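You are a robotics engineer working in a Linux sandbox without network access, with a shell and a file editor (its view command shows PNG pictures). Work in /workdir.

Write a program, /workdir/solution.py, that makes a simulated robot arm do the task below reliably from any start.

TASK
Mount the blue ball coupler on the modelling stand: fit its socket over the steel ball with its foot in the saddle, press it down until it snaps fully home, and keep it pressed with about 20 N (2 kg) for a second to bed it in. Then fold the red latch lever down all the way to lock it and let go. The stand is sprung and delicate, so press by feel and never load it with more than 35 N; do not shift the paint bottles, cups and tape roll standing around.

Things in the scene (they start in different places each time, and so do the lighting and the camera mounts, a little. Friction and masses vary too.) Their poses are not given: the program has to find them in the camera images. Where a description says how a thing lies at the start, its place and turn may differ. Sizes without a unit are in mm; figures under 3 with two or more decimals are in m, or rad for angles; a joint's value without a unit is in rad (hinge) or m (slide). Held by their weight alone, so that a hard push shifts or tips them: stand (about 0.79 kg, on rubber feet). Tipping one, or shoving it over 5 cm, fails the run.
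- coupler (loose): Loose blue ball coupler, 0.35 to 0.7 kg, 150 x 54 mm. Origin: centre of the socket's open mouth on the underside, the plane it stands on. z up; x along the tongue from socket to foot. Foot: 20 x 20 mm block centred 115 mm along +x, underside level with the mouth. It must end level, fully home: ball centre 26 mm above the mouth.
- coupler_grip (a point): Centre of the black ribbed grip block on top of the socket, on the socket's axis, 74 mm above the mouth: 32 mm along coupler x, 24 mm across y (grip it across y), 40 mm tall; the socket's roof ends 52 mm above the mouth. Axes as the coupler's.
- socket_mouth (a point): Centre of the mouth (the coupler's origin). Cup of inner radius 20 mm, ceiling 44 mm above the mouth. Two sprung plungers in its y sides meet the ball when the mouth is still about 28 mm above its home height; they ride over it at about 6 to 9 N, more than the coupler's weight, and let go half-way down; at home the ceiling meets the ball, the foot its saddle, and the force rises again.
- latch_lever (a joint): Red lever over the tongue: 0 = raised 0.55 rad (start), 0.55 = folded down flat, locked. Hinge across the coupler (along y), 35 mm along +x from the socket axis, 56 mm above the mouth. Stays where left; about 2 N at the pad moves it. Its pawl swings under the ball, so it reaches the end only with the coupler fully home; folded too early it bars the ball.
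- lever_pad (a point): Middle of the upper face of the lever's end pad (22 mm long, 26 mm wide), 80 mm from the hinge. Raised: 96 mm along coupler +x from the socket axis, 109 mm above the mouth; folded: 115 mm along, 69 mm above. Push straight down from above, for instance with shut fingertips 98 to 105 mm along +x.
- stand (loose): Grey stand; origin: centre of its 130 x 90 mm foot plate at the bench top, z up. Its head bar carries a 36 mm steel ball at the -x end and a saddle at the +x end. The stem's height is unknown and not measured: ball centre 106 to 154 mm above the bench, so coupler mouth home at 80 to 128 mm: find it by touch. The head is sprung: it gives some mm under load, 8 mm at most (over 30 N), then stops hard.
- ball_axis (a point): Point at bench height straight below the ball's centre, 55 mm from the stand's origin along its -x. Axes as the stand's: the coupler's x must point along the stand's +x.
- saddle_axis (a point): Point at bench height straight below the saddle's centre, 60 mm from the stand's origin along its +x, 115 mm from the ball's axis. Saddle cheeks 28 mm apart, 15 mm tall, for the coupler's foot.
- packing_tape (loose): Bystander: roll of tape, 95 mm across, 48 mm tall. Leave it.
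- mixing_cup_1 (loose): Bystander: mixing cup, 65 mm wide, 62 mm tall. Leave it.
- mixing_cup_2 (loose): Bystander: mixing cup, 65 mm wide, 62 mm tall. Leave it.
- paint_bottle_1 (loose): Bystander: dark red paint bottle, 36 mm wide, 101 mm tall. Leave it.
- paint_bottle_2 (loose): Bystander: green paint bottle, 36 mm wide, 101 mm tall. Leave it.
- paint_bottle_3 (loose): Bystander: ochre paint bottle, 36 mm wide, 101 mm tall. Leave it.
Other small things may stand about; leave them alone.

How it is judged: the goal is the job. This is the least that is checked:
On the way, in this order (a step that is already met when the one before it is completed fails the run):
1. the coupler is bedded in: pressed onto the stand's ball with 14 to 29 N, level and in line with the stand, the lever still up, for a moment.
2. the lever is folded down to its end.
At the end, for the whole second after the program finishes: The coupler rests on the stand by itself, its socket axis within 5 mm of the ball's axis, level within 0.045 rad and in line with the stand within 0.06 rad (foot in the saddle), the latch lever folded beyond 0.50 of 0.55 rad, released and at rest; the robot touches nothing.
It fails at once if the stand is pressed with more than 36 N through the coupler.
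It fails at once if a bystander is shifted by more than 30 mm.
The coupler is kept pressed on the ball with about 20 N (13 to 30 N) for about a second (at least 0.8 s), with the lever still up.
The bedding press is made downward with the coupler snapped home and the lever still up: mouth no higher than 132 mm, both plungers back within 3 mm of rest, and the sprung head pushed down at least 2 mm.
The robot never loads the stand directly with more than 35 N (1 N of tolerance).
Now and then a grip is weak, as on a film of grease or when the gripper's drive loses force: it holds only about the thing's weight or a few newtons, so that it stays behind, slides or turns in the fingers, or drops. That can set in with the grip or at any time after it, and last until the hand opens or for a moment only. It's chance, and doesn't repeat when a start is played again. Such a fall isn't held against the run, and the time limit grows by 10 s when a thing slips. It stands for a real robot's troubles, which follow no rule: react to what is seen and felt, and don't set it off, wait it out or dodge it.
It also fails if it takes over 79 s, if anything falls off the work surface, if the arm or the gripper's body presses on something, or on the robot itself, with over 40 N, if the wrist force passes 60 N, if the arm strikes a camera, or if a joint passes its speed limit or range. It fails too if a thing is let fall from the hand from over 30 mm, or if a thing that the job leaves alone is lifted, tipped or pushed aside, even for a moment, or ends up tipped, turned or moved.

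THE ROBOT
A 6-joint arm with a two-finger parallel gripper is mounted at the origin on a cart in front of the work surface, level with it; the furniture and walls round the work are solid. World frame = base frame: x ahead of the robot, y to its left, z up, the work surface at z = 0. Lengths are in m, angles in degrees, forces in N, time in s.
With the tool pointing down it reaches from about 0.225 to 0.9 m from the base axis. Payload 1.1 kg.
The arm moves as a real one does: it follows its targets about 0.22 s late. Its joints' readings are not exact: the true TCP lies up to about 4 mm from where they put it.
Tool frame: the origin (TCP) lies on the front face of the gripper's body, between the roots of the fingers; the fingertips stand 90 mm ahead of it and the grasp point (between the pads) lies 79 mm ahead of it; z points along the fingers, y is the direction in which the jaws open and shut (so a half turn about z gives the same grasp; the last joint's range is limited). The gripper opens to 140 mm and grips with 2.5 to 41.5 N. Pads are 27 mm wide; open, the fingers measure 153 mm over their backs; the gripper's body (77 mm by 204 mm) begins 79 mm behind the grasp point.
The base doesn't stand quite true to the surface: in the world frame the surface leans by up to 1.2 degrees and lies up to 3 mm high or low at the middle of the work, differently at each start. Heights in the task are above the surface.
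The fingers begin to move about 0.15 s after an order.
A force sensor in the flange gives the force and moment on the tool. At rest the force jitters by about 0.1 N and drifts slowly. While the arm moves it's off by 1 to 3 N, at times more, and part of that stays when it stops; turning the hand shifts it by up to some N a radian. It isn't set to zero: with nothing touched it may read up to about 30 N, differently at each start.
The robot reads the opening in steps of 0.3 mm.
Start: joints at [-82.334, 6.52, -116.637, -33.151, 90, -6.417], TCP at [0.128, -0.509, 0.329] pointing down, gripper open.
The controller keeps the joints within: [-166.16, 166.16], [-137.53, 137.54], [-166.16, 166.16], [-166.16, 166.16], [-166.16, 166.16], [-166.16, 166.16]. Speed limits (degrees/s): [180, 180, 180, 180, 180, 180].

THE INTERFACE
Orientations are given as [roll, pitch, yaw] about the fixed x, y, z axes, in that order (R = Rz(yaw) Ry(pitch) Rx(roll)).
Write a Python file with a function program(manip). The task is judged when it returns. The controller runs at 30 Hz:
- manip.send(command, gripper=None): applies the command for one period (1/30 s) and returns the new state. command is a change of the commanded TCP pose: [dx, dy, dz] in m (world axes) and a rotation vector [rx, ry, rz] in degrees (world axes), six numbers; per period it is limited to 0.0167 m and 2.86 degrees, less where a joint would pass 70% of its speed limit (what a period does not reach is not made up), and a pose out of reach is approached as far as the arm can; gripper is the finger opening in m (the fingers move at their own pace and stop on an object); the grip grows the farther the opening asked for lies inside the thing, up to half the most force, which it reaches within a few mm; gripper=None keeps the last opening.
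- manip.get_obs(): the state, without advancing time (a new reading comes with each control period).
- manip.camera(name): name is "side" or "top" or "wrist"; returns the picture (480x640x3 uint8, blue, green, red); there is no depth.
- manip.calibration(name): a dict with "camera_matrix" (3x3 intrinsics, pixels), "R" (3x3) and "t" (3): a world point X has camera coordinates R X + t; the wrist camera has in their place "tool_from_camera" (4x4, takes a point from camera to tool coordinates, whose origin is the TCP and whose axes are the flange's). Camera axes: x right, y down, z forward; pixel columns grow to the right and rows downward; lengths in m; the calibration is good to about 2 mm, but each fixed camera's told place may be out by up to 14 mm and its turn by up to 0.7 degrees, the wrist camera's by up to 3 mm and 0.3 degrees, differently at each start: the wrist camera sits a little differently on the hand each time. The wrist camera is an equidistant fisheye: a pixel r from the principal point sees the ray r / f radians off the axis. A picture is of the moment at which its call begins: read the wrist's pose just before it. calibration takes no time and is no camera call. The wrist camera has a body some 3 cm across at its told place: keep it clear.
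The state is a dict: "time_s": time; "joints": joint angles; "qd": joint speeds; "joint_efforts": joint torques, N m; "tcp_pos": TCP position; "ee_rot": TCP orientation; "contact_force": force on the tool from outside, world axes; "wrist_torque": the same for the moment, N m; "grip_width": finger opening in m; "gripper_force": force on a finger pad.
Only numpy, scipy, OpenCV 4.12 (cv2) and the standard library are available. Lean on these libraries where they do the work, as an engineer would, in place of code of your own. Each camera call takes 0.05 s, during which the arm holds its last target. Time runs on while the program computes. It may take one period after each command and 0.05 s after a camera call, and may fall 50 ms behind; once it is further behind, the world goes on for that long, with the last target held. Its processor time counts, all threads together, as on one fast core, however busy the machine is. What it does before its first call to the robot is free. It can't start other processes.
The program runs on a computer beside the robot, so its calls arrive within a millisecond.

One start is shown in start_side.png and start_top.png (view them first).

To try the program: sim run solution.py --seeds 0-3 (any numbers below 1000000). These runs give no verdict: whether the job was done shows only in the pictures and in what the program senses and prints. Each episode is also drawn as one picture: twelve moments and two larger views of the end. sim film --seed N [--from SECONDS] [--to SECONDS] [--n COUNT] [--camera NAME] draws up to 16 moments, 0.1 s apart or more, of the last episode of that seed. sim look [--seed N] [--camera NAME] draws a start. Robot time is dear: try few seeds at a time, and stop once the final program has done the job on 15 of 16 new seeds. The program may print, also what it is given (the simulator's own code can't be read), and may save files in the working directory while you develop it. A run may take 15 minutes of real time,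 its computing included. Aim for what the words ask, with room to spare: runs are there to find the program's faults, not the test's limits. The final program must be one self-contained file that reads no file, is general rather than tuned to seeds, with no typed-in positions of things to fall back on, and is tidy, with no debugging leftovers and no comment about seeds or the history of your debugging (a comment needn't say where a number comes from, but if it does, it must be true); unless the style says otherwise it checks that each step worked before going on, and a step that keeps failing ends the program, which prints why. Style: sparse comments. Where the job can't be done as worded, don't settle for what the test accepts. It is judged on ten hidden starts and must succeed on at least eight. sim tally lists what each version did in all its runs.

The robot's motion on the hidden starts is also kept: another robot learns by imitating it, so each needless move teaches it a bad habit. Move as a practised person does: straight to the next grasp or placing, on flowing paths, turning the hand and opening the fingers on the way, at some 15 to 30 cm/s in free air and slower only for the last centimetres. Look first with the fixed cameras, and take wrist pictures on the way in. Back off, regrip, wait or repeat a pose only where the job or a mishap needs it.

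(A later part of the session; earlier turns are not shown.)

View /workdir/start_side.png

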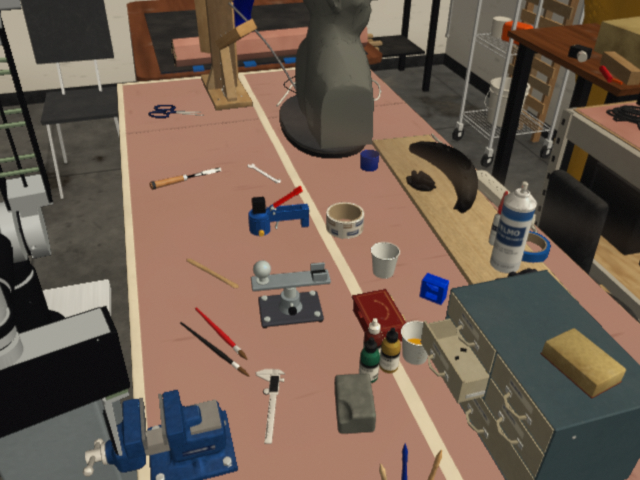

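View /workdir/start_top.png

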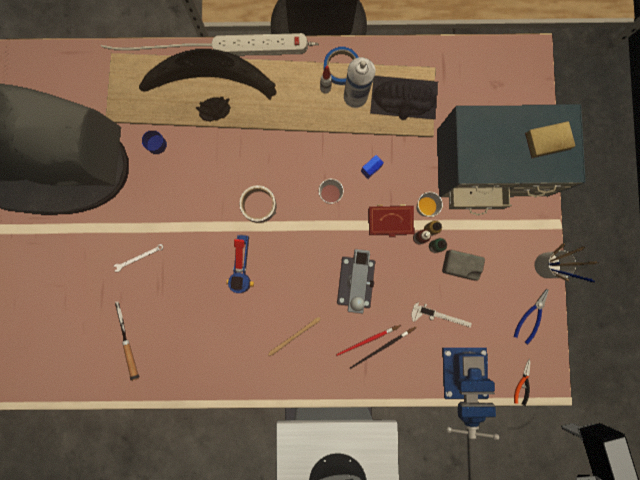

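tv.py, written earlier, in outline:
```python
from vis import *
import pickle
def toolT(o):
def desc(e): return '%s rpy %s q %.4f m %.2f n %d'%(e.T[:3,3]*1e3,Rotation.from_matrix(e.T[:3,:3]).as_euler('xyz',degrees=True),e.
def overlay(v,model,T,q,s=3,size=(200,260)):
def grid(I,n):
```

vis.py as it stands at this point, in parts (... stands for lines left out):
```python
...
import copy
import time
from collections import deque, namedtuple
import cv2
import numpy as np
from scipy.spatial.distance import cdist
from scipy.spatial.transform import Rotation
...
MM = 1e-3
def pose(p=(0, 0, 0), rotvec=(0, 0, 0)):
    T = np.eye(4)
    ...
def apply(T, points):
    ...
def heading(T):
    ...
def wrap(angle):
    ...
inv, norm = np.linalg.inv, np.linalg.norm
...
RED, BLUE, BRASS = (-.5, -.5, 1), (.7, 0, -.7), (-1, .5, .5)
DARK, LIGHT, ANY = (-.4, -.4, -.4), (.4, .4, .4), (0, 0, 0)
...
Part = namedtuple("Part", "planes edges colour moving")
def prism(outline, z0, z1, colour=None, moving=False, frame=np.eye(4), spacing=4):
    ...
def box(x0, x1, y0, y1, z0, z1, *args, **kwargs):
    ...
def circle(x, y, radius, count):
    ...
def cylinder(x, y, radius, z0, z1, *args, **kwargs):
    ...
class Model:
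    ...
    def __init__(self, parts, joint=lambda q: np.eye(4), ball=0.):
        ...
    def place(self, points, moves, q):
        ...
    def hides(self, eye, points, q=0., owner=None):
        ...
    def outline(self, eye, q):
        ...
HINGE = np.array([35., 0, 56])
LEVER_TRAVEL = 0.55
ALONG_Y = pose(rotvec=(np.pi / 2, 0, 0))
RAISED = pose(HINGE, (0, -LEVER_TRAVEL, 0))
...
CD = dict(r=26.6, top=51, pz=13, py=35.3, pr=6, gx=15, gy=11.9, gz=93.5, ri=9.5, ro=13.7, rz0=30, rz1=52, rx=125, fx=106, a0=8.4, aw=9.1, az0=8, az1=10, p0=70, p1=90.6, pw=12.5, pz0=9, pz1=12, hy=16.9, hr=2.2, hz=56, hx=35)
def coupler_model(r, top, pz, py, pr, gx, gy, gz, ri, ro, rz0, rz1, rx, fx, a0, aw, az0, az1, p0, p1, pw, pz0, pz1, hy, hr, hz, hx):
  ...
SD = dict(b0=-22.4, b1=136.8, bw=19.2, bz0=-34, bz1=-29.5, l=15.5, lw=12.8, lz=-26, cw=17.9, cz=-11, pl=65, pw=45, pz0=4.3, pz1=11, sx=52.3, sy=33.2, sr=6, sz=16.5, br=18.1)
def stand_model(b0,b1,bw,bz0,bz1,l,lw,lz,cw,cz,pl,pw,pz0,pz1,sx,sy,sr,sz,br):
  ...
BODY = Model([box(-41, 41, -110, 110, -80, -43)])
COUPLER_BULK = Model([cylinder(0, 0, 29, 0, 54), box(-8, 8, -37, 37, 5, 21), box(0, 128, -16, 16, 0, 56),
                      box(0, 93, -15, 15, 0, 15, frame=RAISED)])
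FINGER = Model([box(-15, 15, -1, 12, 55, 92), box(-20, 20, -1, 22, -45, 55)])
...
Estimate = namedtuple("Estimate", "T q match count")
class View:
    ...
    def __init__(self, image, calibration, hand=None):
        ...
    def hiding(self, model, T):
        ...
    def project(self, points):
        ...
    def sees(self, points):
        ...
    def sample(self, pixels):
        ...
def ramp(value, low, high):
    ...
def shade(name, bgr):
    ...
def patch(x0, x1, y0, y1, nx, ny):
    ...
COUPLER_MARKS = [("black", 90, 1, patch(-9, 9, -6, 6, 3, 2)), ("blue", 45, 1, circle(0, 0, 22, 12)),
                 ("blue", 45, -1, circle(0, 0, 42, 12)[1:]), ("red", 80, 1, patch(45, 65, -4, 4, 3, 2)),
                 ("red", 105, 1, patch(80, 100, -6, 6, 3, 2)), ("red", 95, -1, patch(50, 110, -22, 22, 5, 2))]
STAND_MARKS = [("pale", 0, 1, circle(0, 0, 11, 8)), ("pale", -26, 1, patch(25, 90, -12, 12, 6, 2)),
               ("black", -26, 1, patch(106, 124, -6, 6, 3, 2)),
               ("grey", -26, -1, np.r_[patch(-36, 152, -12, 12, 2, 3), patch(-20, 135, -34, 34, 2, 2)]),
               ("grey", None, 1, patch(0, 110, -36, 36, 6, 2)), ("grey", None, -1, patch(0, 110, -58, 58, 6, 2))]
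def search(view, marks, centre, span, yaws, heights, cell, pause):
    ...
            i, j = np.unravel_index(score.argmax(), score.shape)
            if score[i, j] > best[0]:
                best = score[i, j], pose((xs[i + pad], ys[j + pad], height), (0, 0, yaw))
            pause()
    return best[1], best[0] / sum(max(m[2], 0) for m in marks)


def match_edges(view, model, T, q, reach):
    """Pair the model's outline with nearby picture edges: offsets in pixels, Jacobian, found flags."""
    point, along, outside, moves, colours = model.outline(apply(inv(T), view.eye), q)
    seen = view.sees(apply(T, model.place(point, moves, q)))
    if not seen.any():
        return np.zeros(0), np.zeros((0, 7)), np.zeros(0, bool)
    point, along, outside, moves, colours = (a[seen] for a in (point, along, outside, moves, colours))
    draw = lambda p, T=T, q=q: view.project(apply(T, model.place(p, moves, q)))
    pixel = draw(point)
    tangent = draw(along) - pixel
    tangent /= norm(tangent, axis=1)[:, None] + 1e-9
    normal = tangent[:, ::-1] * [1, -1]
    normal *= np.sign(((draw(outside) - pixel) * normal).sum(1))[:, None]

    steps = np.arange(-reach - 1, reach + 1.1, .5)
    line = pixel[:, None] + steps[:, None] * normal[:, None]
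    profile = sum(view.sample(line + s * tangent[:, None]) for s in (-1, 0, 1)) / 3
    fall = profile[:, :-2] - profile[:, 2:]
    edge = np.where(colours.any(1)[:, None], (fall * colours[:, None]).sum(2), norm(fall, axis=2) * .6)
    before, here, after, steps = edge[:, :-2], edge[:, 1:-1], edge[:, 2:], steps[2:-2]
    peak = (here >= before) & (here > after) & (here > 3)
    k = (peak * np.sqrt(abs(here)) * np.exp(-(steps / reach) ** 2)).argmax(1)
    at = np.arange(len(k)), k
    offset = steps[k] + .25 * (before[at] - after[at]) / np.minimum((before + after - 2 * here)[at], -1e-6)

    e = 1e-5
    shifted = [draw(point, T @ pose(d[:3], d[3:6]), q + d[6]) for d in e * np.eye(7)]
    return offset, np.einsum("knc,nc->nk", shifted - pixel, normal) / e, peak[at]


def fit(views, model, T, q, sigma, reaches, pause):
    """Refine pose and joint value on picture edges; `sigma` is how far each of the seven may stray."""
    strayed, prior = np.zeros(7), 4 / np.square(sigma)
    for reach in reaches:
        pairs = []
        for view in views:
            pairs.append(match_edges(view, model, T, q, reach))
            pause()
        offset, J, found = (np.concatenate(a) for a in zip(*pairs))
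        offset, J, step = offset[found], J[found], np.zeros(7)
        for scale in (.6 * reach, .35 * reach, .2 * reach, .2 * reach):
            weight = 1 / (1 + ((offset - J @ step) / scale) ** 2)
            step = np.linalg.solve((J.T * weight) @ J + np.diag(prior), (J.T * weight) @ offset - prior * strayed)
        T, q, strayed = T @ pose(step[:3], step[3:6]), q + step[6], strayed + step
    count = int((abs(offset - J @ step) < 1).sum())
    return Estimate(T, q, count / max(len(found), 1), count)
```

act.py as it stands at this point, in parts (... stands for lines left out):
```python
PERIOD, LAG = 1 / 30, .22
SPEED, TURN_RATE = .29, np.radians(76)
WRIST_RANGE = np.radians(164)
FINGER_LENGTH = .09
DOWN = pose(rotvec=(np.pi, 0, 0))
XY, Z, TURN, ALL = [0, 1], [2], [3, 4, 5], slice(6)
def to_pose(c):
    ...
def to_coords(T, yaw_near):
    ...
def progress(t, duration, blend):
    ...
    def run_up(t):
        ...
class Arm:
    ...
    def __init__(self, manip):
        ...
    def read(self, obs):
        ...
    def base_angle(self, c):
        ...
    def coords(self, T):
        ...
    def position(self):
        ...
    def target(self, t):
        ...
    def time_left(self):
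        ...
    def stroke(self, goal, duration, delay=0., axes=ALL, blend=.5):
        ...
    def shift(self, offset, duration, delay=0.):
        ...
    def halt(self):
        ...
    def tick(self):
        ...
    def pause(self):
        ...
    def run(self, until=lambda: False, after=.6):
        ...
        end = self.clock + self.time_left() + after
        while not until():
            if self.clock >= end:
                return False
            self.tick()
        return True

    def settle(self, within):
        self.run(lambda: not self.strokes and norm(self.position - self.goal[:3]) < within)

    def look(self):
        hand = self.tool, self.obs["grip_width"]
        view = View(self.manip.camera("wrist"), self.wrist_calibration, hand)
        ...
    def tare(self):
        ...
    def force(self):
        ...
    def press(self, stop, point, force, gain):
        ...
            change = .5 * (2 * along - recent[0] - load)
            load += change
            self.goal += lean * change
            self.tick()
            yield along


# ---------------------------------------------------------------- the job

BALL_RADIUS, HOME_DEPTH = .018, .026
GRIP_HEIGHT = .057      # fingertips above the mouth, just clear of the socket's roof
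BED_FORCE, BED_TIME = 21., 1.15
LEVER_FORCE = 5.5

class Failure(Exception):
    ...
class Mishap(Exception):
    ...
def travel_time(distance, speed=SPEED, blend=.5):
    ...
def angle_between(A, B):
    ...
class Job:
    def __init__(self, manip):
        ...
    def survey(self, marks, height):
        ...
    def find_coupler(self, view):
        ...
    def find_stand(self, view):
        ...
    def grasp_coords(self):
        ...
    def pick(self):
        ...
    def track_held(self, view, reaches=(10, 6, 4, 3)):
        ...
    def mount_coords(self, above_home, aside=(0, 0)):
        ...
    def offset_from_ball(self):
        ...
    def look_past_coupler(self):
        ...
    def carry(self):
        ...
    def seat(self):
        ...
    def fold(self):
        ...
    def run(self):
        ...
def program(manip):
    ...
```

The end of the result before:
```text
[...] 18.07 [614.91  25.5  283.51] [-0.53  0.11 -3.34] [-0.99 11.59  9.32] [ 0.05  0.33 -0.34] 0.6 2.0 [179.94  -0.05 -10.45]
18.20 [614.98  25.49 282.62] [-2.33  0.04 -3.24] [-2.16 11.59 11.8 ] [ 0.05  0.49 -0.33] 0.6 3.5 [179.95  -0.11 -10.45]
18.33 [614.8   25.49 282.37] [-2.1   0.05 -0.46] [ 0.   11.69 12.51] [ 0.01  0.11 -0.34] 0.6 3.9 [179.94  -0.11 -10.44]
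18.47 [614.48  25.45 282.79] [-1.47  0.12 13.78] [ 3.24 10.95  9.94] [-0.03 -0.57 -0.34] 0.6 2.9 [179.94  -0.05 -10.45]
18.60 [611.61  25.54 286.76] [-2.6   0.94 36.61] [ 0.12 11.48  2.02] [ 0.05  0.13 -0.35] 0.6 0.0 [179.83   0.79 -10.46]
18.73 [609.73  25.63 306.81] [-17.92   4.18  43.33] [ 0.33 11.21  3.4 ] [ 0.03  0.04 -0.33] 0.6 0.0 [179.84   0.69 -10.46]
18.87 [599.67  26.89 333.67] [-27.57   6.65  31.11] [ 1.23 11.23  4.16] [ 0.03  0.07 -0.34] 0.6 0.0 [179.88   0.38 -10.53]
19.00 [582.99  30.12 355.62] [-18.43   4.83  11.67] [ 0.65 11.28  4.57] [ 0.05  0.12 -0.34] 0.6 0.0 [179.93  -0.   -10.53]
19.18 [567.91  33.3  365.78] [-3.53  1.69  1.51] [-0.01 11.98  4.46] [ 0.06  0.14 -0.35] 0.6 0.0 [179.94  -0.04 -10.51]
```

```bash
cd /workdir; cat > tb.py <<'E'
from tv import *
import glob,os
out=[]
for f in sorted(glob.glob('d/run_*'),key=os.path.getmtime)[-4:]:
    R=pickle.load(open(f,'rb'));cal=R['cal']['wrist']
    V=[View(im,cal,(toolT(o),o['grip_width'])) if n=='wrist' else None for n,o,im in R['pics']]
    ev={e[1]:e for e in R['ev']}
    S,h=ev['stand2'][3][0][:2];M=S@pose((0,0,-.026))
    i=ev['stand2'][2];H=[e for e in R['ev'] if e[1]=='held' and e[2]==i][0][3][0][0];out.append(overlay(V[i],COUPLER,V[i].hand[0]@inv(DOWN:=pose(rotvec=(np.pi,0,0)))@H,0,2,(240,360)))
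    for k in ('mounted','final'):
        i=ev[k][2];C=M@ev[k][3][0][0];q=ev[k][3][0][1]
        e=fit([V[i].hiding(COUPLER_BULK,C)],STAND,S,h,[.005,.005,.002,.002,.002,.05,.0005],(5,3,3),nop)
        print(k,'stand moved',desc(e._replace(T=inv(S)@e.T)),'| coupler rel',(inv(e.T)@C)[:3,3]*1e3)
        out.append(overlay(V[i],COUPLER,C,q,2,(240,360)))
cv2.imwrite('d/v.png',grid(out[:8],4))
E
python3 tb.py
```

View /workdir/d/v.png

```text
mounted stand moved [-0.53  0.31  0.22] rpy [-0.   0.  -0.3] q 0.1355 m 0.95 n 79 | coupler rel [  0.65  -0.76 -26.09]
final stand moved [-0.78 -0.07  0.39] rpy [-0.01  0.01 -0.22] q 0.1355 m 0.84 n 117 | coupler rel [  0.23  -0.99 -24.61]
mounted stand moved [-0.38  0.08  0.46] rpy [ 0.   -0.   -0.25] q 0.1114 m 0.96 n 78 | coupler rel [  2.45   0.56 -25.26]
final stand moved [-0.4  -0.19  0.75] rpy [ 0.    0.01 -0.23] q 0.1114 m 0.94 n 102 | coupler rel [  3.06   0.65 -22.73]
mounted stand moved [-0.84  0.42  0.39] rpy [ 0.    0.   -0.26] q 0.1477 m 0.96 n 77 | coupler rel [  2.71   0.17 -26.18]
final stand moved [-1.07 -0.12  0.41] rpy [ 0.    0.01 -0.29] q 0.1477 m 0.94 n 109 | coupler rel [  3.64   0.22 -23.37]
mounted stand moved [-0.27 -0.07 -0.06] rpy [0.   0.   0.03] q 0.1521 m 0.96 n 73 | coupler rel [  2.65   0.57 -25.67]
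final stand moved [-0.28 -0.44 -0.12] rpy [0.   0.01 0.02] q 0.1521 m 0.85 n 105 | coupler rel [  3.     0.32 -23.37]
```

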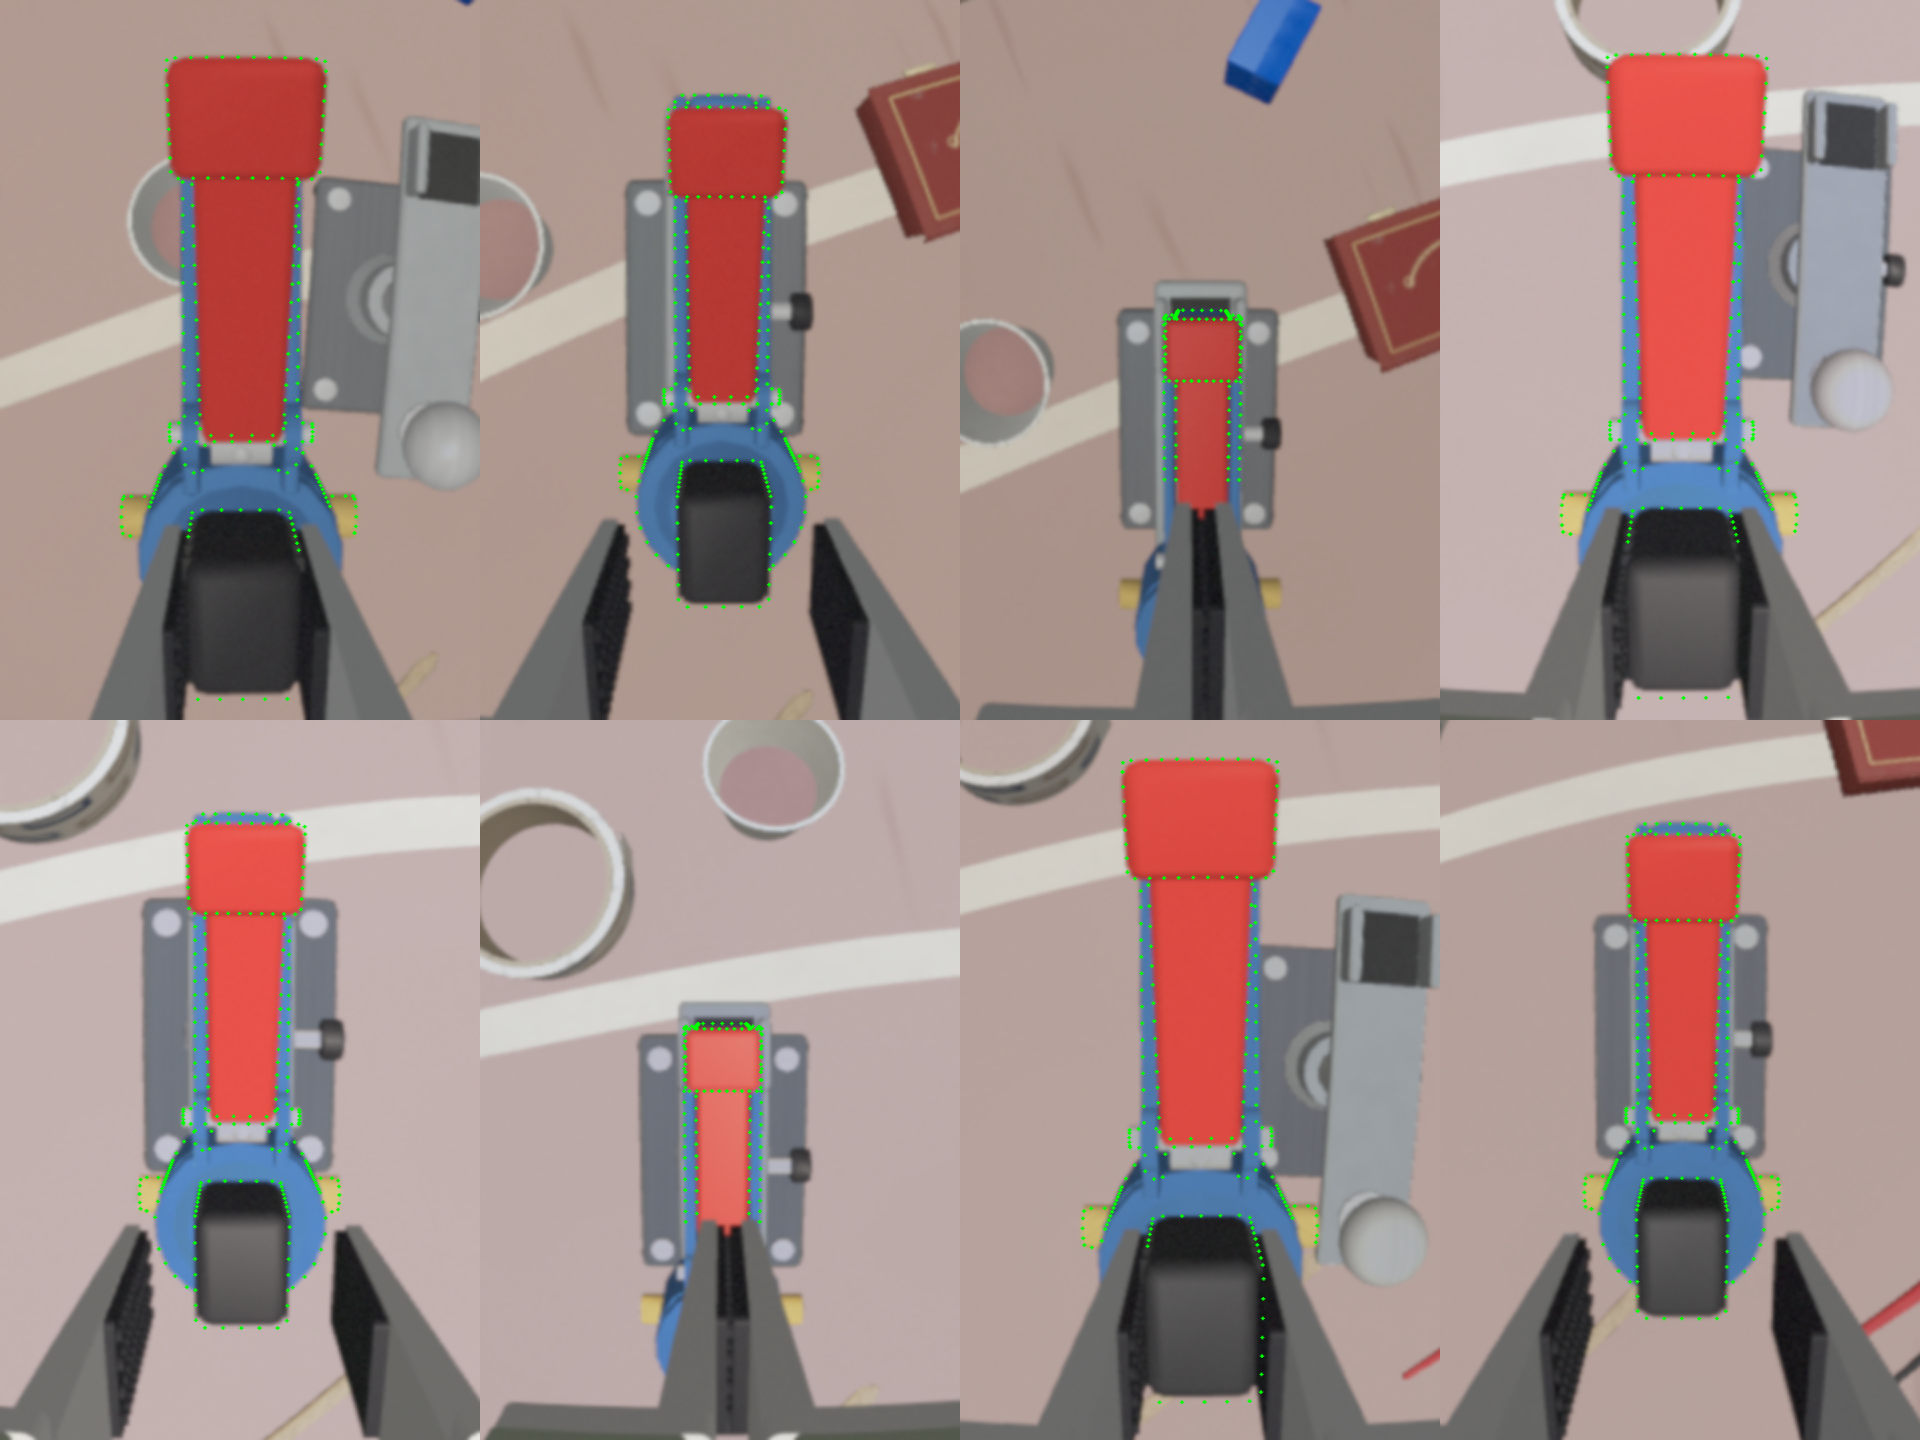

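```bash
cd /workdir; cp vis.py vis_param.py; python3 - <<'E'
s=open('vis.py').read()
a=s.index("#MODELS");b=s.index("BODY = ")
s=s[:a]+'''GRIP_PROFILE = [(-13, 54), (13, 54), (16, 57), (16, 90), (12, 94), (-12, 94), (-16, 90), (-16, 57)]

# Origin at the socket's mouth; the joint is the lever.
COUPLER = Model(
    [cylinder(0, 0, 26.6, 0, 51, BLUE), prism(GRIP_PROFILE, -11.8, 11.8, DARK, frame=ALONG_Y),
     box(106, 125, -10, 10, 0, 52, BLUE), *[box(24, 125, 9.5 * s, 13.7 * s, 30, 52, BLUE) for s in (-1, 1)],
     cylinder(0, 13, 6, -35.3, 35.3, BRASS, frame=ALONG_Y), cylinder(35, 56, 2.2, -17, 17, LIGHT, frame=ALONG_Y),
     box(8.4, 70, -9.1, 9.1, 8, 10, RED, True, RAISED), box(70, 90.6, -12.5, 12.5, 9, 12, RED, True, RAISED, 2.5)],
    joint=lambda angle: pose(HINGE * MM, (0, angle, 0)) @ pose(-HINGE * MM))

# Origin at the ball's centre; the joint is the ball's height above the bench.
STAND = Model(
    [box(-22.4, 136.8, -19.2, 19.2, -34, -29.5, ANY), box(99.5, 130.5, -12.8, 12.8, -26.5, -26, DARK, spacing=2.5),
     *[box(100, 130, 14 * s, 17.9 * s, -26, -11, ANY) for s in (-1, 1)],
     box(-10, 120, -45, 45, 4.3, 11, DARK, True, spacing=6), cylinder(55, 0, 20, 10, 50, None, True),
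     *[cylinder(x, y, 6, 15.5, 16.5, LIGHT, True) for x in (2.7, 107.3) for y in (-33.2, 33.2)]],
    joint=lambda height: pose((0, 0, -height)), ball=18.1 * MM)

'''+s[b:]
s=s.replace('''def match_edges(''','''def rank(view, marks, poses):
    """The given poses, best first by how well the marks fall on their shades."""
    score = 0
    for name, z, weight, points in marks:
        points = np.c_[points, np.full(len(points), z)] * MM
        pixels = view.project(np.array([apply(T, points) for T in poses]))
        score = score + weight * shade(name, view.sample(pixels)).mean(1)
    return [poses[i] for i in np.argsort(-score)]


def match_edges(''')
s=s.replace('''def fit(views, model, T, q, sigma, reaches, pause):
    """Refine pose and joint value on picture edges; `sigma` is how far each of the seven may stray."""
    strayed, prior = np.zeros(7), 4 / np.square(sigma)''','''def fit(views, model, T, q, sigma, reaches, pause):
    """Refine pose and joint value on picture edges; `sigma` is how far each of the seven may stray."""
    strayed, prior = np.zeros(7), 4 / np.square(sigma)''')
open('vis.py','w').write(s)

s=open('act.py').read()
a=s.index("# ---------------------------------------------------------------- the job")
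open('arm.py','w').write(s[:a])
E
cat > job.py <<'E'
# ---------------------------------------------------------------- the job

HOME_DEPTH = .026       # ball centre above the mouth at home
HOVER = .06             # mouth above home while passing over the ball
GRIP_HEIGHT = .057      # fingertips above the mouth, just clear of the socket's roof
BED_FORCE, BED_TIME = 21., 1.15
LEVER_FORCE = 5.5
TIPS = pose((0, 0, FINGER_LENGTH)) @ DOWN
GRASP = pose((0, 0, GRIP_HEIGHT)) @ inv(TIPS)
ALL_ROUND = np.radians(np.arange(0, 360, 8))


class Failure(Exception):
    """The job cannot go on."""


class Mishap(Exception):
    """A step went wrong in a way that a fresh grip may put right."""


def travel_time(distance, speed=SPEED):
    return abs(distance) / speed + .5


def tilt_of(T):
    return np.arccos(min(T[2, 2], 1))


def near(yaw, degrees):
    return yaw + np.radians(np.arange(-degrees, degrees + 1, 4))


def best(estimates):
    return max(estimates, key=lambda e: e.match * min(e.count, 120))


def trusted(estimate, match=.5):
    return estimate.match > match and estimate.count > 60


class Job:
    def __init__(self, manip):
        self.manip, self.arm = manip, Arm(manip)
        self.coupler = self.stand = self.held = None
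        self.lever = 0.

    # ------------------------------------------------------------ finding things

    def survey(self):
        for name in ("top", "side"):
            view = View(self.manip.camera(name), self.manip.calibration(name))
            (self.coupler, a), (self.stand, b) = (
                search(view, marks, (.55, 0), (.3, .5), ALL_ROUND, [height], .004, lambda: None)
                for marks, height in ((COUPLER_MARKS, 0), (STAND_MARKS, .13)))
            LOG('survey', a, b)
            if min(a, b) > .6:
                return
        raise Failure("the fixed cameras do not show both the coupler and the stand")

    def fit_coupler(self, view, T, lever, place, tilt, swing, reaches=(10, 7, 5, 3)):
        sigma = [place, place, min(place, .01), tilt, tilt, .1, swing]
        return fit([view], COUPLER, T, lever, sigma, reaches, self.arm.pause)

    def find_coupler(self, view, span, yaws):
        T, _ = search(view, COUPLER_MARKS, self.coupler[:2, 3], (span, span), yaws, [0], .003, self.arm.pause)
        return self.fit_coupler(view, T, 0, .02, .015, .002)

    def find_stand(self, views, span, degrees):
        T, _ = search(views[0], STAND_MARKS, self.stand[:2, 3], (span, span), near(heading(self.stand), degrees),
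                      (.112, .13, .148), .003, self.arm.pause)
        T, q, *_ = fit(views[:1], STAND, T, T[2, 3], [.02, .02, .03, .015, .015, .1, .03], (10, 7, 5, 3), self.arm.pause)
        return fit(views, STAND, T, q, [.005, .005, .005, .015, .015, .05, .005], (4, 3, 3), self.arm.pause)

    @property
    def home(self):
        return self.stand @ pose((0, 0, -HOME_DEPTH))

    def from_home(self):
        """The held coupler's pose as seen from its home on the stand."""
        return inv(self.home) @ self.arm.tool @ self.held

    def holding(self):
        return .019 < self.arm.obs["grip_width"] < .03

    def check_grip(self):
        if not self.holding():
            raise Mishap("the coupler left the fingers")

    def track(self, view):
        """Measure how the coupler sits in the hand; False if it cannot be made out."""
        tool = view.hand[0]
        found = self.fit_coupler(view, tool @ self.held, self.lever, .004, .05, .002, (8, 5, 3, 3))
        if not trusted(found):
            pads = pose((0, 0, GRIP_HEIGHT + .011))
            slipped = [tool @ self.gripped @ pads @ pose((0, 0, -slide), (0, pitch, 0)) @ inv(pads)
                       for slide in np.arange(-.005, .03, .005) for pitch in np.arange(-.1, 1.1, .05)]
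            found = best(self.fit_coupler(view, T, self.lever, .008, .1, .002, (14, 9, 5, 3))
                         for T in rank(view, COUPLER_MARKS, slipped)[:4])
        LOG('held', found._replace(T=DOWN @ inv(tool) @ found.T), self.arm.obs['gripper_force'])
        if trusted(found, .4):
            self.held = inv(tool) @ found.T
        return trusted(found, .4)

    def check_held(self, view):
        seen = self.track(view)
        moved = inv(self.gripped) @ self.held
        if not seen or tilt_of(moved) > .07 or abs(moved[2, 3]) > .006:
            raise Mishap("the coupler slipped in the fingers")

    # ------------------------------------------------------------ steps

    def fly_over(self, goal):
        """Start across to `goal`, turning on the way and sinking only towards the end."""
        arm = self.arm
        duration = max(travel_time(norm((goal - arm.goal)[XY])), travel_time(goal[3] - arm.goal[3], TURN_RATE))
        arm.stroke(goal, duration, axes=XY + TURN)
        drop = arm.goal[2] - goal[2]
        arm.stroke(goal, travel_time(drop, .2), max(duration - .7, 0) if drop > 0 else 0, Z)

    def reach(self):
        arm = self.arm
        self.fly_over(arm.coords(pose((0, 0, .07)) @ self.coupler @ GRASP))
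        arm.opening = .07
        arm.run(lambda: arm.time_left() < .45)
        found = self.find_coupler(arm.look(), .045, near(heading(self.coupler), 12))
        if not trusted(found, .6):
            arm.settle(.003)
            found = self.find_coupler(arm.look(), .1, ALL_ROUND)
        LOG('coupler', found)
        if not trusted(found, .6):
            raise Mishap("the wrist camera does not show the coupler")
        return found.T

    def grip(self):
        """Close on the grip block from just above it. The jaws square up what yaw the wrist lacks."""
        arm = self.arm
        goal = arm.coords(self.coupler @ GRASP)
        arm.stroke(goal, .5, axes=XY + TURN)
        arm.stroke(goal, .9, axes=Z)
        arm.run(lambda: arm.position[2] < goal[2] + .06)
        found = self.fit_coupler(arm.look(), self.coupler, self.lever, .005, .015, .002, (5, 3, 3))
        LOG('coupler2', found)
        if trusted(found):
            self.coupler = found.T
        arm.stroke(arm.coords(self.coupler @ GRASP), .35)
        arm.tare()
        if arm.run(lambda: norm(arm.position - arm.goal[:3]) < .005 or arm.force()[2] > 12) and arm.force()[2] > 12:
            arm.halt()
            raise Mishap("the fingers landed on something")
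        arm.opening = .012
        arm.run(lambda: arm.obs["grip_width"] < .025 and arm.obs["gripper_force"] > 2, after=.8)
        self.check_grip()
        self.held = inv(arm.tool) @ self.coupler
        self.held = self.gripped = self.held @ pose(rotvec=(0, 0, heading(self.held)))
        LOG('gripped', arm.obs['grip_width'], arm.obs['gripper_force'], np.degrees(wrap(heading(self.coupler)-heading(arm.tool))))
        arm.watch = self.check_grip

    def over_home(self, height, aside=(0, 0)):
        return self.arm.coords(self.home @ pose((*aside, height)) @ inv(self.held))

    def carry(self):
        """Lift and swing in from the stand's side, where the wrist camera sees it past the coupler."""
        arm = self.arm
        x, y = self.from_home()[XY, 3]
        bearing = np.clip(np.arctan2(x, abs(y)), -.6, .3)
        side = self.over_home(HOVER + .026, .09 * np.array([np.sin(bearing), np.copysign(np.cos(bearing), y)]))
        axis = np.linspace((0, 0, 0), (.125, 0, 0), 8)
        gap = cdist(apply(self.coupler, axis)[:, XY], apply(self.stand, axis)[:, XY]).min()
        delay = np.interp(gap, (.07, .17), (.9, .5))
        turning = travel_time(side[3] - arm.goal[3], TURN_RATE)
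        duration = max(travel_time(norm((side - arm.goal)[XY]), .25), turning + .1, 1.1)
        arm.stroke(side, travel_time(side[2] - arm.goal[2], .25), axes=Z)
        arm.stroke(side, duration, delay, XY)
        arm.stroke(side, duration - .1, delay, TURN)
        while arm.time_left() > 1.1:
            arm.wait(.4)
            self.check_held(arm.look())
        arm.run(lambda: arm.time_left() < .45)
        arm.stroke(self.over_home(HOVER), 1.1, axes=XY)

        views = []
        for distance in (.115, .075):
            arm.run(lambda: norm(self.from_home()[XY, 3]) < distance and abs(wrap(heading(arm.tool) - side[3])) < .3)
            views.append(arm.look())
            LOG('off', self.from_home()[:3,3], np.degrees(wrap(heading(arm.tool) - side[3])))
        past_coupler = lambda view: view.hiding(COUPLER_BULK, view.hand[0] @ self.held)
        found = self.find_stand([past_coupler(view) for view in views], .04, 8)
        if not trusted(found, .65):
            self.fly_over(side)
            arm.settle(.003)
            views = [arm.look()]
            found = self.find_stand([past_coupler(views[0])], .08, 24)
        LOG('stand2', found)
        if not trusted(found, .65):
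            raise Mishap("the wrist camera does not show the stand")
        self.stand = found.T
        self.check_held(views[-1])
        goal = self.over_home(HOVER)
        arm.stroke(goal, max(.6, travel_time(norm((goal - arm.goal)[:3])) - .1))
        arm.run(lambda: arm.time_left() < .4)
        self.check_held(arm.look())

    def bed_in(self):
        arm = self.arm
        arm.stroke(self.over_home(.036), .6)
        arm.run(lambda: arm.time_left() < .1)
        arm.tare()
        pressed, deadline = 0., arm.clock + 8
        for force in arm.press(self.home, self.held, BED_FORCE, .0014):
            pressed = pressed + PERIOD if abs(force - BED_FORCE) < 3.5 else 0
            if pressed > BED_TIME:
                break
            if arm.clock > deadline or self.from_home()[2, 3] < -.025:
                raise Mishap("the press did not settle at its force")
        view = arm.look()
        arm.shift((0, 0, .004), .3)
        self.track(view)
        seated = inv(self.home) @ view.hand[0] @ self.held
        LOG('seated', force, seated[:3,3], Rotation.from_matrix(seated[:3,:3]).as_euler('xyz',degrees=True))
        LOG('side', np.abs([(o['contact_force']-arm.tool[:3,:3]@arm.zero) for o,_,_ in _R['log'][-110:]]).max(0))
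        if seated[2, 3] > .003 or tilt_of(seated) > .045:
            raise Mishap("the coupler stopped short of home")
        arm.stroke(self.over_home(-.001), .35)
        arm.run(lambda: arm.time_left() < .05)
        self.let_go(.045)

    def let_go(self, opening):
        arm = self.arm
        arm.watch, arm.opening = None, opening
        arm.run(lambda: arm.obs["grip_width"] > .03)

    def tips_at(self, x, z):
        return self.arm.coords(self.home @ pose((x, 0, z)) @ inv(TIPS))

    def rise_to_lever(self):
        arm = self.arm
        arm.stroke(self.tips_at(0, .135), .75)
        arm.shift((self.tips_at(.098, .135) - arm.goal)[:3], .8, .35)
        arm.run(lambda: arm.position[2] > self.tips_at(0, .1)[2])
        arm.opening = 0.
        found = self.fit_coupler(arm.look(), self.home, self.lever, .005, .05, .05, (8, 5, 3))
        mounted = inv(self.home) @ found.T
        LOG('mounted', found._replace(T=mounted))
        if not trusted(found) or norm(mounted[:3, 3]) > .008 or tilt_of(mounted) > .045:
            raise Mishap("the coupler did not stay home")
        arm.run(lambda: arm.time_left() < .15)

    def fold_lever(self, end_force):
        """Follow the pad down and outwards with shut fingertips, draw back and say whether it is flat."""
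        arm = self.arm
        arm.stroke(self.tips_at(.111, .069), 1.2, blend=.3)
        arm.wait(.35)
        arm.tare()
        arm.run(lambda: arm.force()[2] > end_force + 4 or arm.time_left() < .05)
        stop, deadline = self.home @ pose((.111, 0, .067)), arm.clock + 3
        for force in arm.press(stop, TIPS, end_force + 2, .003):
            if force > end_force or arm.clock > deadline:
                break
        short = (inv(stop) @ arm.tool @ TIPS)[2, 3]
        LOG('lever', arm.force(), short)
        arm.stroke(self.tips_at(.111, .14), .7)
        arm.shift((self.tips_at(.06, .14) - arm.goal)[:3], .6, .25)
        arm.settle(.01)
        view = arm.look()
        found = best(self.fit_coupler(view, self.home, angle, .003, .02, .2) for angle in (LEVER_TRAVEL, .3))
        LOG('final', found._replace(T=inv(self.home) @ found.T))
        return force > end_force and short < .006 and found.q > .47

    # ------------------------------------------------------------ putting things right

    def put_back(self):
        """Level the coupler and set it down by feel where it was picked up."""
        arm = self.arm
        place = pose(self.rest[:3, 3], (0, 0, heading(self.rest)))
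        above = lambda height: arm.coords(pose((0, 0, height)) @ place @ inv(self.held))
        if norm((above(0) - arm.goal)[XY]) > .03 or abs(above(0)[3] - arm.goal[3]) > .3:
            goal = above(self.stand[2, 3] + .05)
            arm.stroke(goal, .6, axes=Z)
            arm.wait(.2)
            self.fly_over(np.r_[goal[:2], arm.goal[2], goal[3:]])
            arm.run(lambda: arm.time_left() < .4)
            self.track(arm.look())
        arm.tare()
        goal = above(.01)
        arm.stroke(goal, .5, axes=XY + TURN)
        arm.stroke(goal, travel_time(arm.goal[2] - goal[2], .2), axes=Z)
        arm.run(lambda: arm.force()[2] > 6 or arm.time_left() < .05)
        deadline = arm.clock + 4
        for force in arm.press(place, self.held, 12, .002):
            if force > 9 or arm.clock > deadline:
                break
        self.coupler = place

    def find_again(self):
        """Rise with open fingers and look for the coupler on the stand and on the bench."""
        arm = self.arm
        self.let_go(.07)
        for height in (.24, .36):
            if norm(arm.position[XY] - self.stand[XY, 3]) < .2:
                height = max(height, self.home[2, 3] + .22)
            level = np.r_[arm.goal[:2], max(height, arm.goal[2]), arm.goal[3], 0, 0]
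            arm.stroke(level, travel_time(level[2] - arm.goal[2]))
            arm.settle(.004)
            view = arm.look()
            self.coupler = pose(arm.position)
            found = self.find_coupler(view, height * .7, ALL_ROUND)
            LOG('again', found)
            if trusted(found, .6):
                return found, False
            perched = [self.home @ pose((0, 0, z), (0, z / .115, 0)) for z in np.arange(0, .04, .007)]
            found = best(self.fit_coupler(view, T, 0, .008, .1, .05) for T in perched)
            LOG('perched', found)
            if trusted(found, .6):
                return found, True
        raise Failure("the coupler is no longer upright within sight")

    def recover(self):
        arm = self.arm
        arm.halt()
        if self.holding():
            offset = self.from_home()[:3, 3]
            if norm(offset[XY]) > .012 or offset[2] > .02:
                try:
                    self.put_back()
                except Mishap as what:
                    print("Then", what)
                    arm.halt()
        found, on_stand = self.find_again()
        self.coupler = found.T
        return on_stand

    # ------------------------------------------------------------ the whole

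    def mount(self):
        on_stand = False
        for attempt in range(4):
            try:
                if attempt == 0:
                    found = self.reach()
                    self.stand[XY, 3] += (found - self.coupler)[XY, 3]
                    self.coupler = found
                else:
                    self.fly_over(self.arm.coords(pose((0, 0, .07)) @ self.coupler @ GRASP))
                    self.arm.run(lambda: self.arm.time_left() < .4)
                self.grip()
                if not on_stand:
                    self.rest = self.coupler
                    self.carry()
                self.bed_in()
                return self.rise_to_lever()
            except Mishap as what:
                print("Mishap:", what)
                LOG('mishap')
                on_stand = self.recover()
        raise Failure("the coupler could not be mounted in four tries")

    def run(self):
        self.survey()
        self.mount()
        for end_force in (LEVER_FORCE, LEVER_FORCE + 3, LEVER_FORCE + 5):
            if self.fold_lever(end_force):
                print("Coupler mounted, bedded in and locked.")
                return
            self.arm.stroke(self.tips_at(.098, .135), .6)
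            self.arm.run(lambda: self.arm.time_left() < .15)
        raise Failure("the lever does not fold to its end")


def program(manip):
    try:
        Job(manip).run()
    except Failure as why:
        print("Stopped:", why)
E
python3 - <<'E'
s=open('/workdir/arm.py').read()
s=s.replace("    def settle(self","""    def wait(self, seconds):
        end = self.clock + seconds
        while self.clock < end:
            self.tick()

    def settle(self""")
open('/workdir/arm.py','w').write(s)
E
cat > build.sh <<'E'
cat vis.py arm.py job.py | grep -v '^ *LOG(' > solution.py
cat vis.py arm.py job.py shim.py > dev.py
E
sh build.sh; sim run dev.py --seeds 36-39
```

```text
seed 36: ran (16.74 s, 0.09 s of it while the program computed)
  peaks (forces smoothed over 0.04 s; joint_speed as a share of its limit): {'wrist_N': 16.52, 'joint_speed': 0.39}
  printed:
    0.00 survey 0.9573 0.9856
    3.33 coupler [417.9 211.6   5.5] rpy [ 0.36  0.01 47.83] q 0.0000 m 0.84 n 235
    3.88 coupler2 [417.4 211.5   4.8] rpy [ 0.23  0.14 47.77] q 0.0000 m 0.82 n 206
    4.71 gripped 0.0249 3.5053 -0.0053
    5.22 held [  -0.7    0.2 -148.4] rpy [0.69 0.19 0.42] q 0.0001 m 0.64 n 126 20.7144
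    5.71 held [  -0.7    0.2 -148.4] rpy [0.76 0.22 0.49] q 0.0001 m 0.62 n 127 20.7139
    6.46 off [-0.0563  0.083   0.0838] 10.0424
    6.91 off [-0.034   0.0524  0.0861] 0.2573
    7.08 stand2 [471.5  87.8 119.9] rpy [-0.18 -0.04 -4.01] q 0.1206 m 0.86 n 445
    7.11 held [  -0.7    0.3 -148.4] rpy [0.79 0.19 0.51] q 0.0001 m 0.63 n 130 20.7137
    7.39 held [  -0.7    0.2 -148.5] rpy [0.87 0.2  0.62] q 0.0001 m 0.63 n 129 20.7138
    11.38 held [  -0.7    0.  -148.6] rpy [0.6  0.18 0.44] q 0.0000 m 0.63 n 130 20.7485
    11.38 seated 21.2123 [ 0.0015  0.     -0.0035] [-0.2867 -0.4158 -0.1581]
    11.38 side [ 7.0247  3.635  21.2369]
    12.62 mounted [1.9 0.1 1.2] rpy [-0.57  0.23 -0.54] q -0.0051 m 0.81 n 198
    14.39 lever [-3.1351 -1.1061  6.6777] 0.0017
    15.44 final [2.5 0.  1.4] rpy [-0.04 -0.04 -0.35] q 0.5315 m 0.55 n 76
    Coupler mounted, bedded in and locked.
    /workdir/d/run_218845620.pkl
seed 37: ran (17.44 s, 0.09 s of it while the program computed)
  peaks (forces smoothed over 0.04 s; joint_speed as a share of its limit): {'wrist_N': 15.49, 'joint_speed': 0.32}
  printed:
    0.00 survey 0.9978 0.9792
    3.73 coupler [512.6 293.3  -3. ] rpy [-0.18  0.54 83.07] q 0.0002 m 0.83 n 217
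    4.38 coupler2 [512.  292.9  -4.1] rpy [-0.33  0.81 83.01] q 0.0000 m 0.81 n 199
    5.11 gripped 0.0249 3.7137 -0.0139
    5.62 held [  -0.5    1.4 -148. ] rpy [0.26 0.14 0.36] q 0.0001 m 0.62 n 128 20.732
    6.11 held [  -0.4    1.4 -147.9] rpy [0.3  0.11 0.39] q 0.0001 m 0.59 n 123 20.7317
    7.16 off [-0.0007  0.1     0.0843] 2.0176
    7.44 off [-0.      0.0602  0.0858] 0.1599
    7.64 stand2 [552.8 -27.1 115.6] rpy [-1.33 -0.36  9.83] q 0.1179 m 0.91 n 505
    7.67 held [  -0.5    1.3 -147.9] rpy [0.32 0.15 0.43] q 0.0001 m 0.60 n 124 20.7331
    7.99 held [  -0.5    1.4 -148. ] rpy [0.28 0.13 0.39] q 0.0001 m 0.61 n 124 20.7331
    12.04 held [  -0.6    1.7 -147.9] rpy [0.37 0.23 0.35] q 0.0000 m 0.63 n 132 20.7534
    12.04 seated 20.8213 [ 0.0018  0.0001 -0.0047] [ 0.0151 -0.3272 -0.0263]
    12.04 side [ 7.6414  2.7964 20.9617]
    13.26 mounted [ 1.8  0.  -0.4] rpy [ 0.01  0.22 -0.59] q -0.0006 m 0.79 n 194
    15.12 lever [-3.5898  0.2083  7.7226] 0.0004
    16.14 final [ 2.3 -0.8  0.3] rpy [-0.22  0.31 -0.44] q 0.5180 m 0.56 n 75
    Coupler mounted, bedded in and locked.
    /workdir/d/run_218844534.pkl
seed 38: ran (18.59 s, 0.09 s of it while the program computed)
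  peaks (forces smoothed over 0.04 s; joint_speed as a share of its limit): {'wrist_N': 16.96, 'joint_speed': 0.49}
  printed:
    0.00 survey 0.923 1.0
    3.62 coupler [657.2 153.3   3.4] rpy [   0.95    0.41 -140.01] q 0.0001 m 0.82 n 225
    4.17 coupler2 [656.9 153.3   3.2] rpy [   1.1     0.47 -139.96] q 0.0000 m 0.80 n 200
    4.97 gripped 0.0249 2.6658 -0.0022
    5.49 held [   0.5    0.3 -147.6] rpy [ 0.01 -0.19 -0.09] q 0.0001 m 0.65 n 130 20.7424
    6.01 held [   0.6    0.4 -147.6] rpy [ 0.08 -0.25 -0.05] q 0.0001 m 0.64 n 128 20.7426
    6.49 held [   0.7    0.4 -147.3] rpy [-0.02 -0.36 -0.1 ] q 0.0001 m 0.61 n 123 20.7395
    7.01 held [   0.5    0.3 -147.5] rpy [ 0.18 -0.24  0.08] q 0.0001 m 0.64 n 127 20.7401
    7.49 held [   0.6    0.4 -147.5] rpy [ 0.05 -0.26 -0.04] q 0.0001 m 0.68 n 135 20.7388
    8.11 off [0.0427 0.0928 0.0872] -9.5145
    8.56 off [0.0187 0.0594 0.0872] -0.1652
    8.69 stand2 [486.7 -29.1 129.6] rpy [-1.12 -1.01  6.47] q 0.1292 m 0.87 n 440
    8.72 held [   0.6    0.5 -147.8] rpy [ 0.37 -0.15  0.23] q 0.0001 m 0.65 n 131 20.742
    9.01 held [   0.6    0.4 -147.6] rpy [ 0.22 -0.23  0.13] q 0.0001 m 0.66 n 132 20.7417
    13.06 held [   0.7    0.6 -147.8] rpy [ 0.43 -0.31  0.22] q 0.0001 m 0.65 n 130 20.7515
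    13.06 seated 20.5948 [ 0.002  -0.0002 -0.0048] [ 0.1349 -0.4841  0.0885]
    13.06 side [ 7.4347  1.8119 20.993 ]
    14.31 mounted [ 1.9 -0.3  0. ] rpy [-0.01  0.02 -0.54] q 0.0029 m 0.80 n 196
    16.24 lever [-3.136   0.3004  7.1288] -0.0012
    17.29 final [ 1.4 -0.6  0.9] rpy [-0.02  0.02 -0.48] q 0.6021 m 0.58 n 74
    Coupler mounted, bedded in and locked.
    /workdir/d/run_218849656.pkl
seed 39: ran (17.36 s, 0.09 s of it while the program computed)
  peaks (forces smoothed over 0.04 s; joint_speed as a share of its limit): {'wrist_N': 14.66, 'joint_speed': 0.45}
  printed:
    0.00 survey 0.8603 0.9621
    3.36 coupler [502.6 190.5   4.4] rpy [-0.78 -0.62 85.2 ] q -0.0000 m 0.86 n 224
    3.91 coupler2 [502.5 191.1   4. ] rpy [-0.95 -0.72 85.15] q -0.0000 m 0.82 n 204
    4.74 gripped 0.0249 4.6245 -0.0049
    5.26 held [   0.    -0.  -148.1] rpy [0.58 0.23 0.4 ] q 0.0001 m 0.63 n 130 20.7285
    5.78 held [   0.    -0.1 -148.1] rpy [0.64 0.24 0.47] q 0.0001 m 0.61 n 127 20.7288
    6.29 held [   0.    -0.1 -148.1] rpy [0.64 0.2  0.49] q 0.0001 m 0.61 n 127 20.7269
    6.97 off [-0.0484  0.0844  0.0848] 10.508
    7.42 off [-0.0298  0.0547  0.0863] 0.2882
    7.59 stand2 [542.8  65.4 151.8] rpy [ 0.93 -0.94 -8.39] q 0.1546 m 0.85 n 446
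    7.59 held [  -0.    -0.1 -148.1] rpy [0.68 0.22 0.52] q 0.0001 m 0.62 n 128 20.7285
    7.91 held [  -0.1    0.  -148.2] rpy [0.77 0.3  0.53] q 0.0000 m 0.64 n 132 20.7276
    11.93 held [  -0.1   -0.3 -148.2] rpy [0.55 0.16 0.54] q 0.0001 m 0.59 n 122 20.7519
    11.93 seated 20.8414 [-0.0001  0.0002 -0.0035] [-0.2793 -0.384   0.0392]
    11.93 side [ 7.3701  2.7686 21.1025]
    13.14 mounted [-0.1  0.4  0.5] rpy [-0.39 -0.22 -0.75] q 0.0057 m 0.78 n 192
    15.01 lever [-4.3391 -0.2943  6.9713] 0.0003
    16.06 final [0.2 0.4 1.3] rpy [ 0.08  0.25 -0.63] q 0.4975 m 0.65 n 84
    Coupler mounted, bedded in and locked.
    /workdir/d/run_218845196.pkl
seed 36 drawn, picture: /workdir/pics/film_11_36.png
seed 37 drawn, picture: /workdir/pics/film_11_37.png
seed 38 drawn, picture: /workdir/pics/film_11_38.png
seed 39 drawn, picture: /workdir/pics/film_11_39.png
4 run
```

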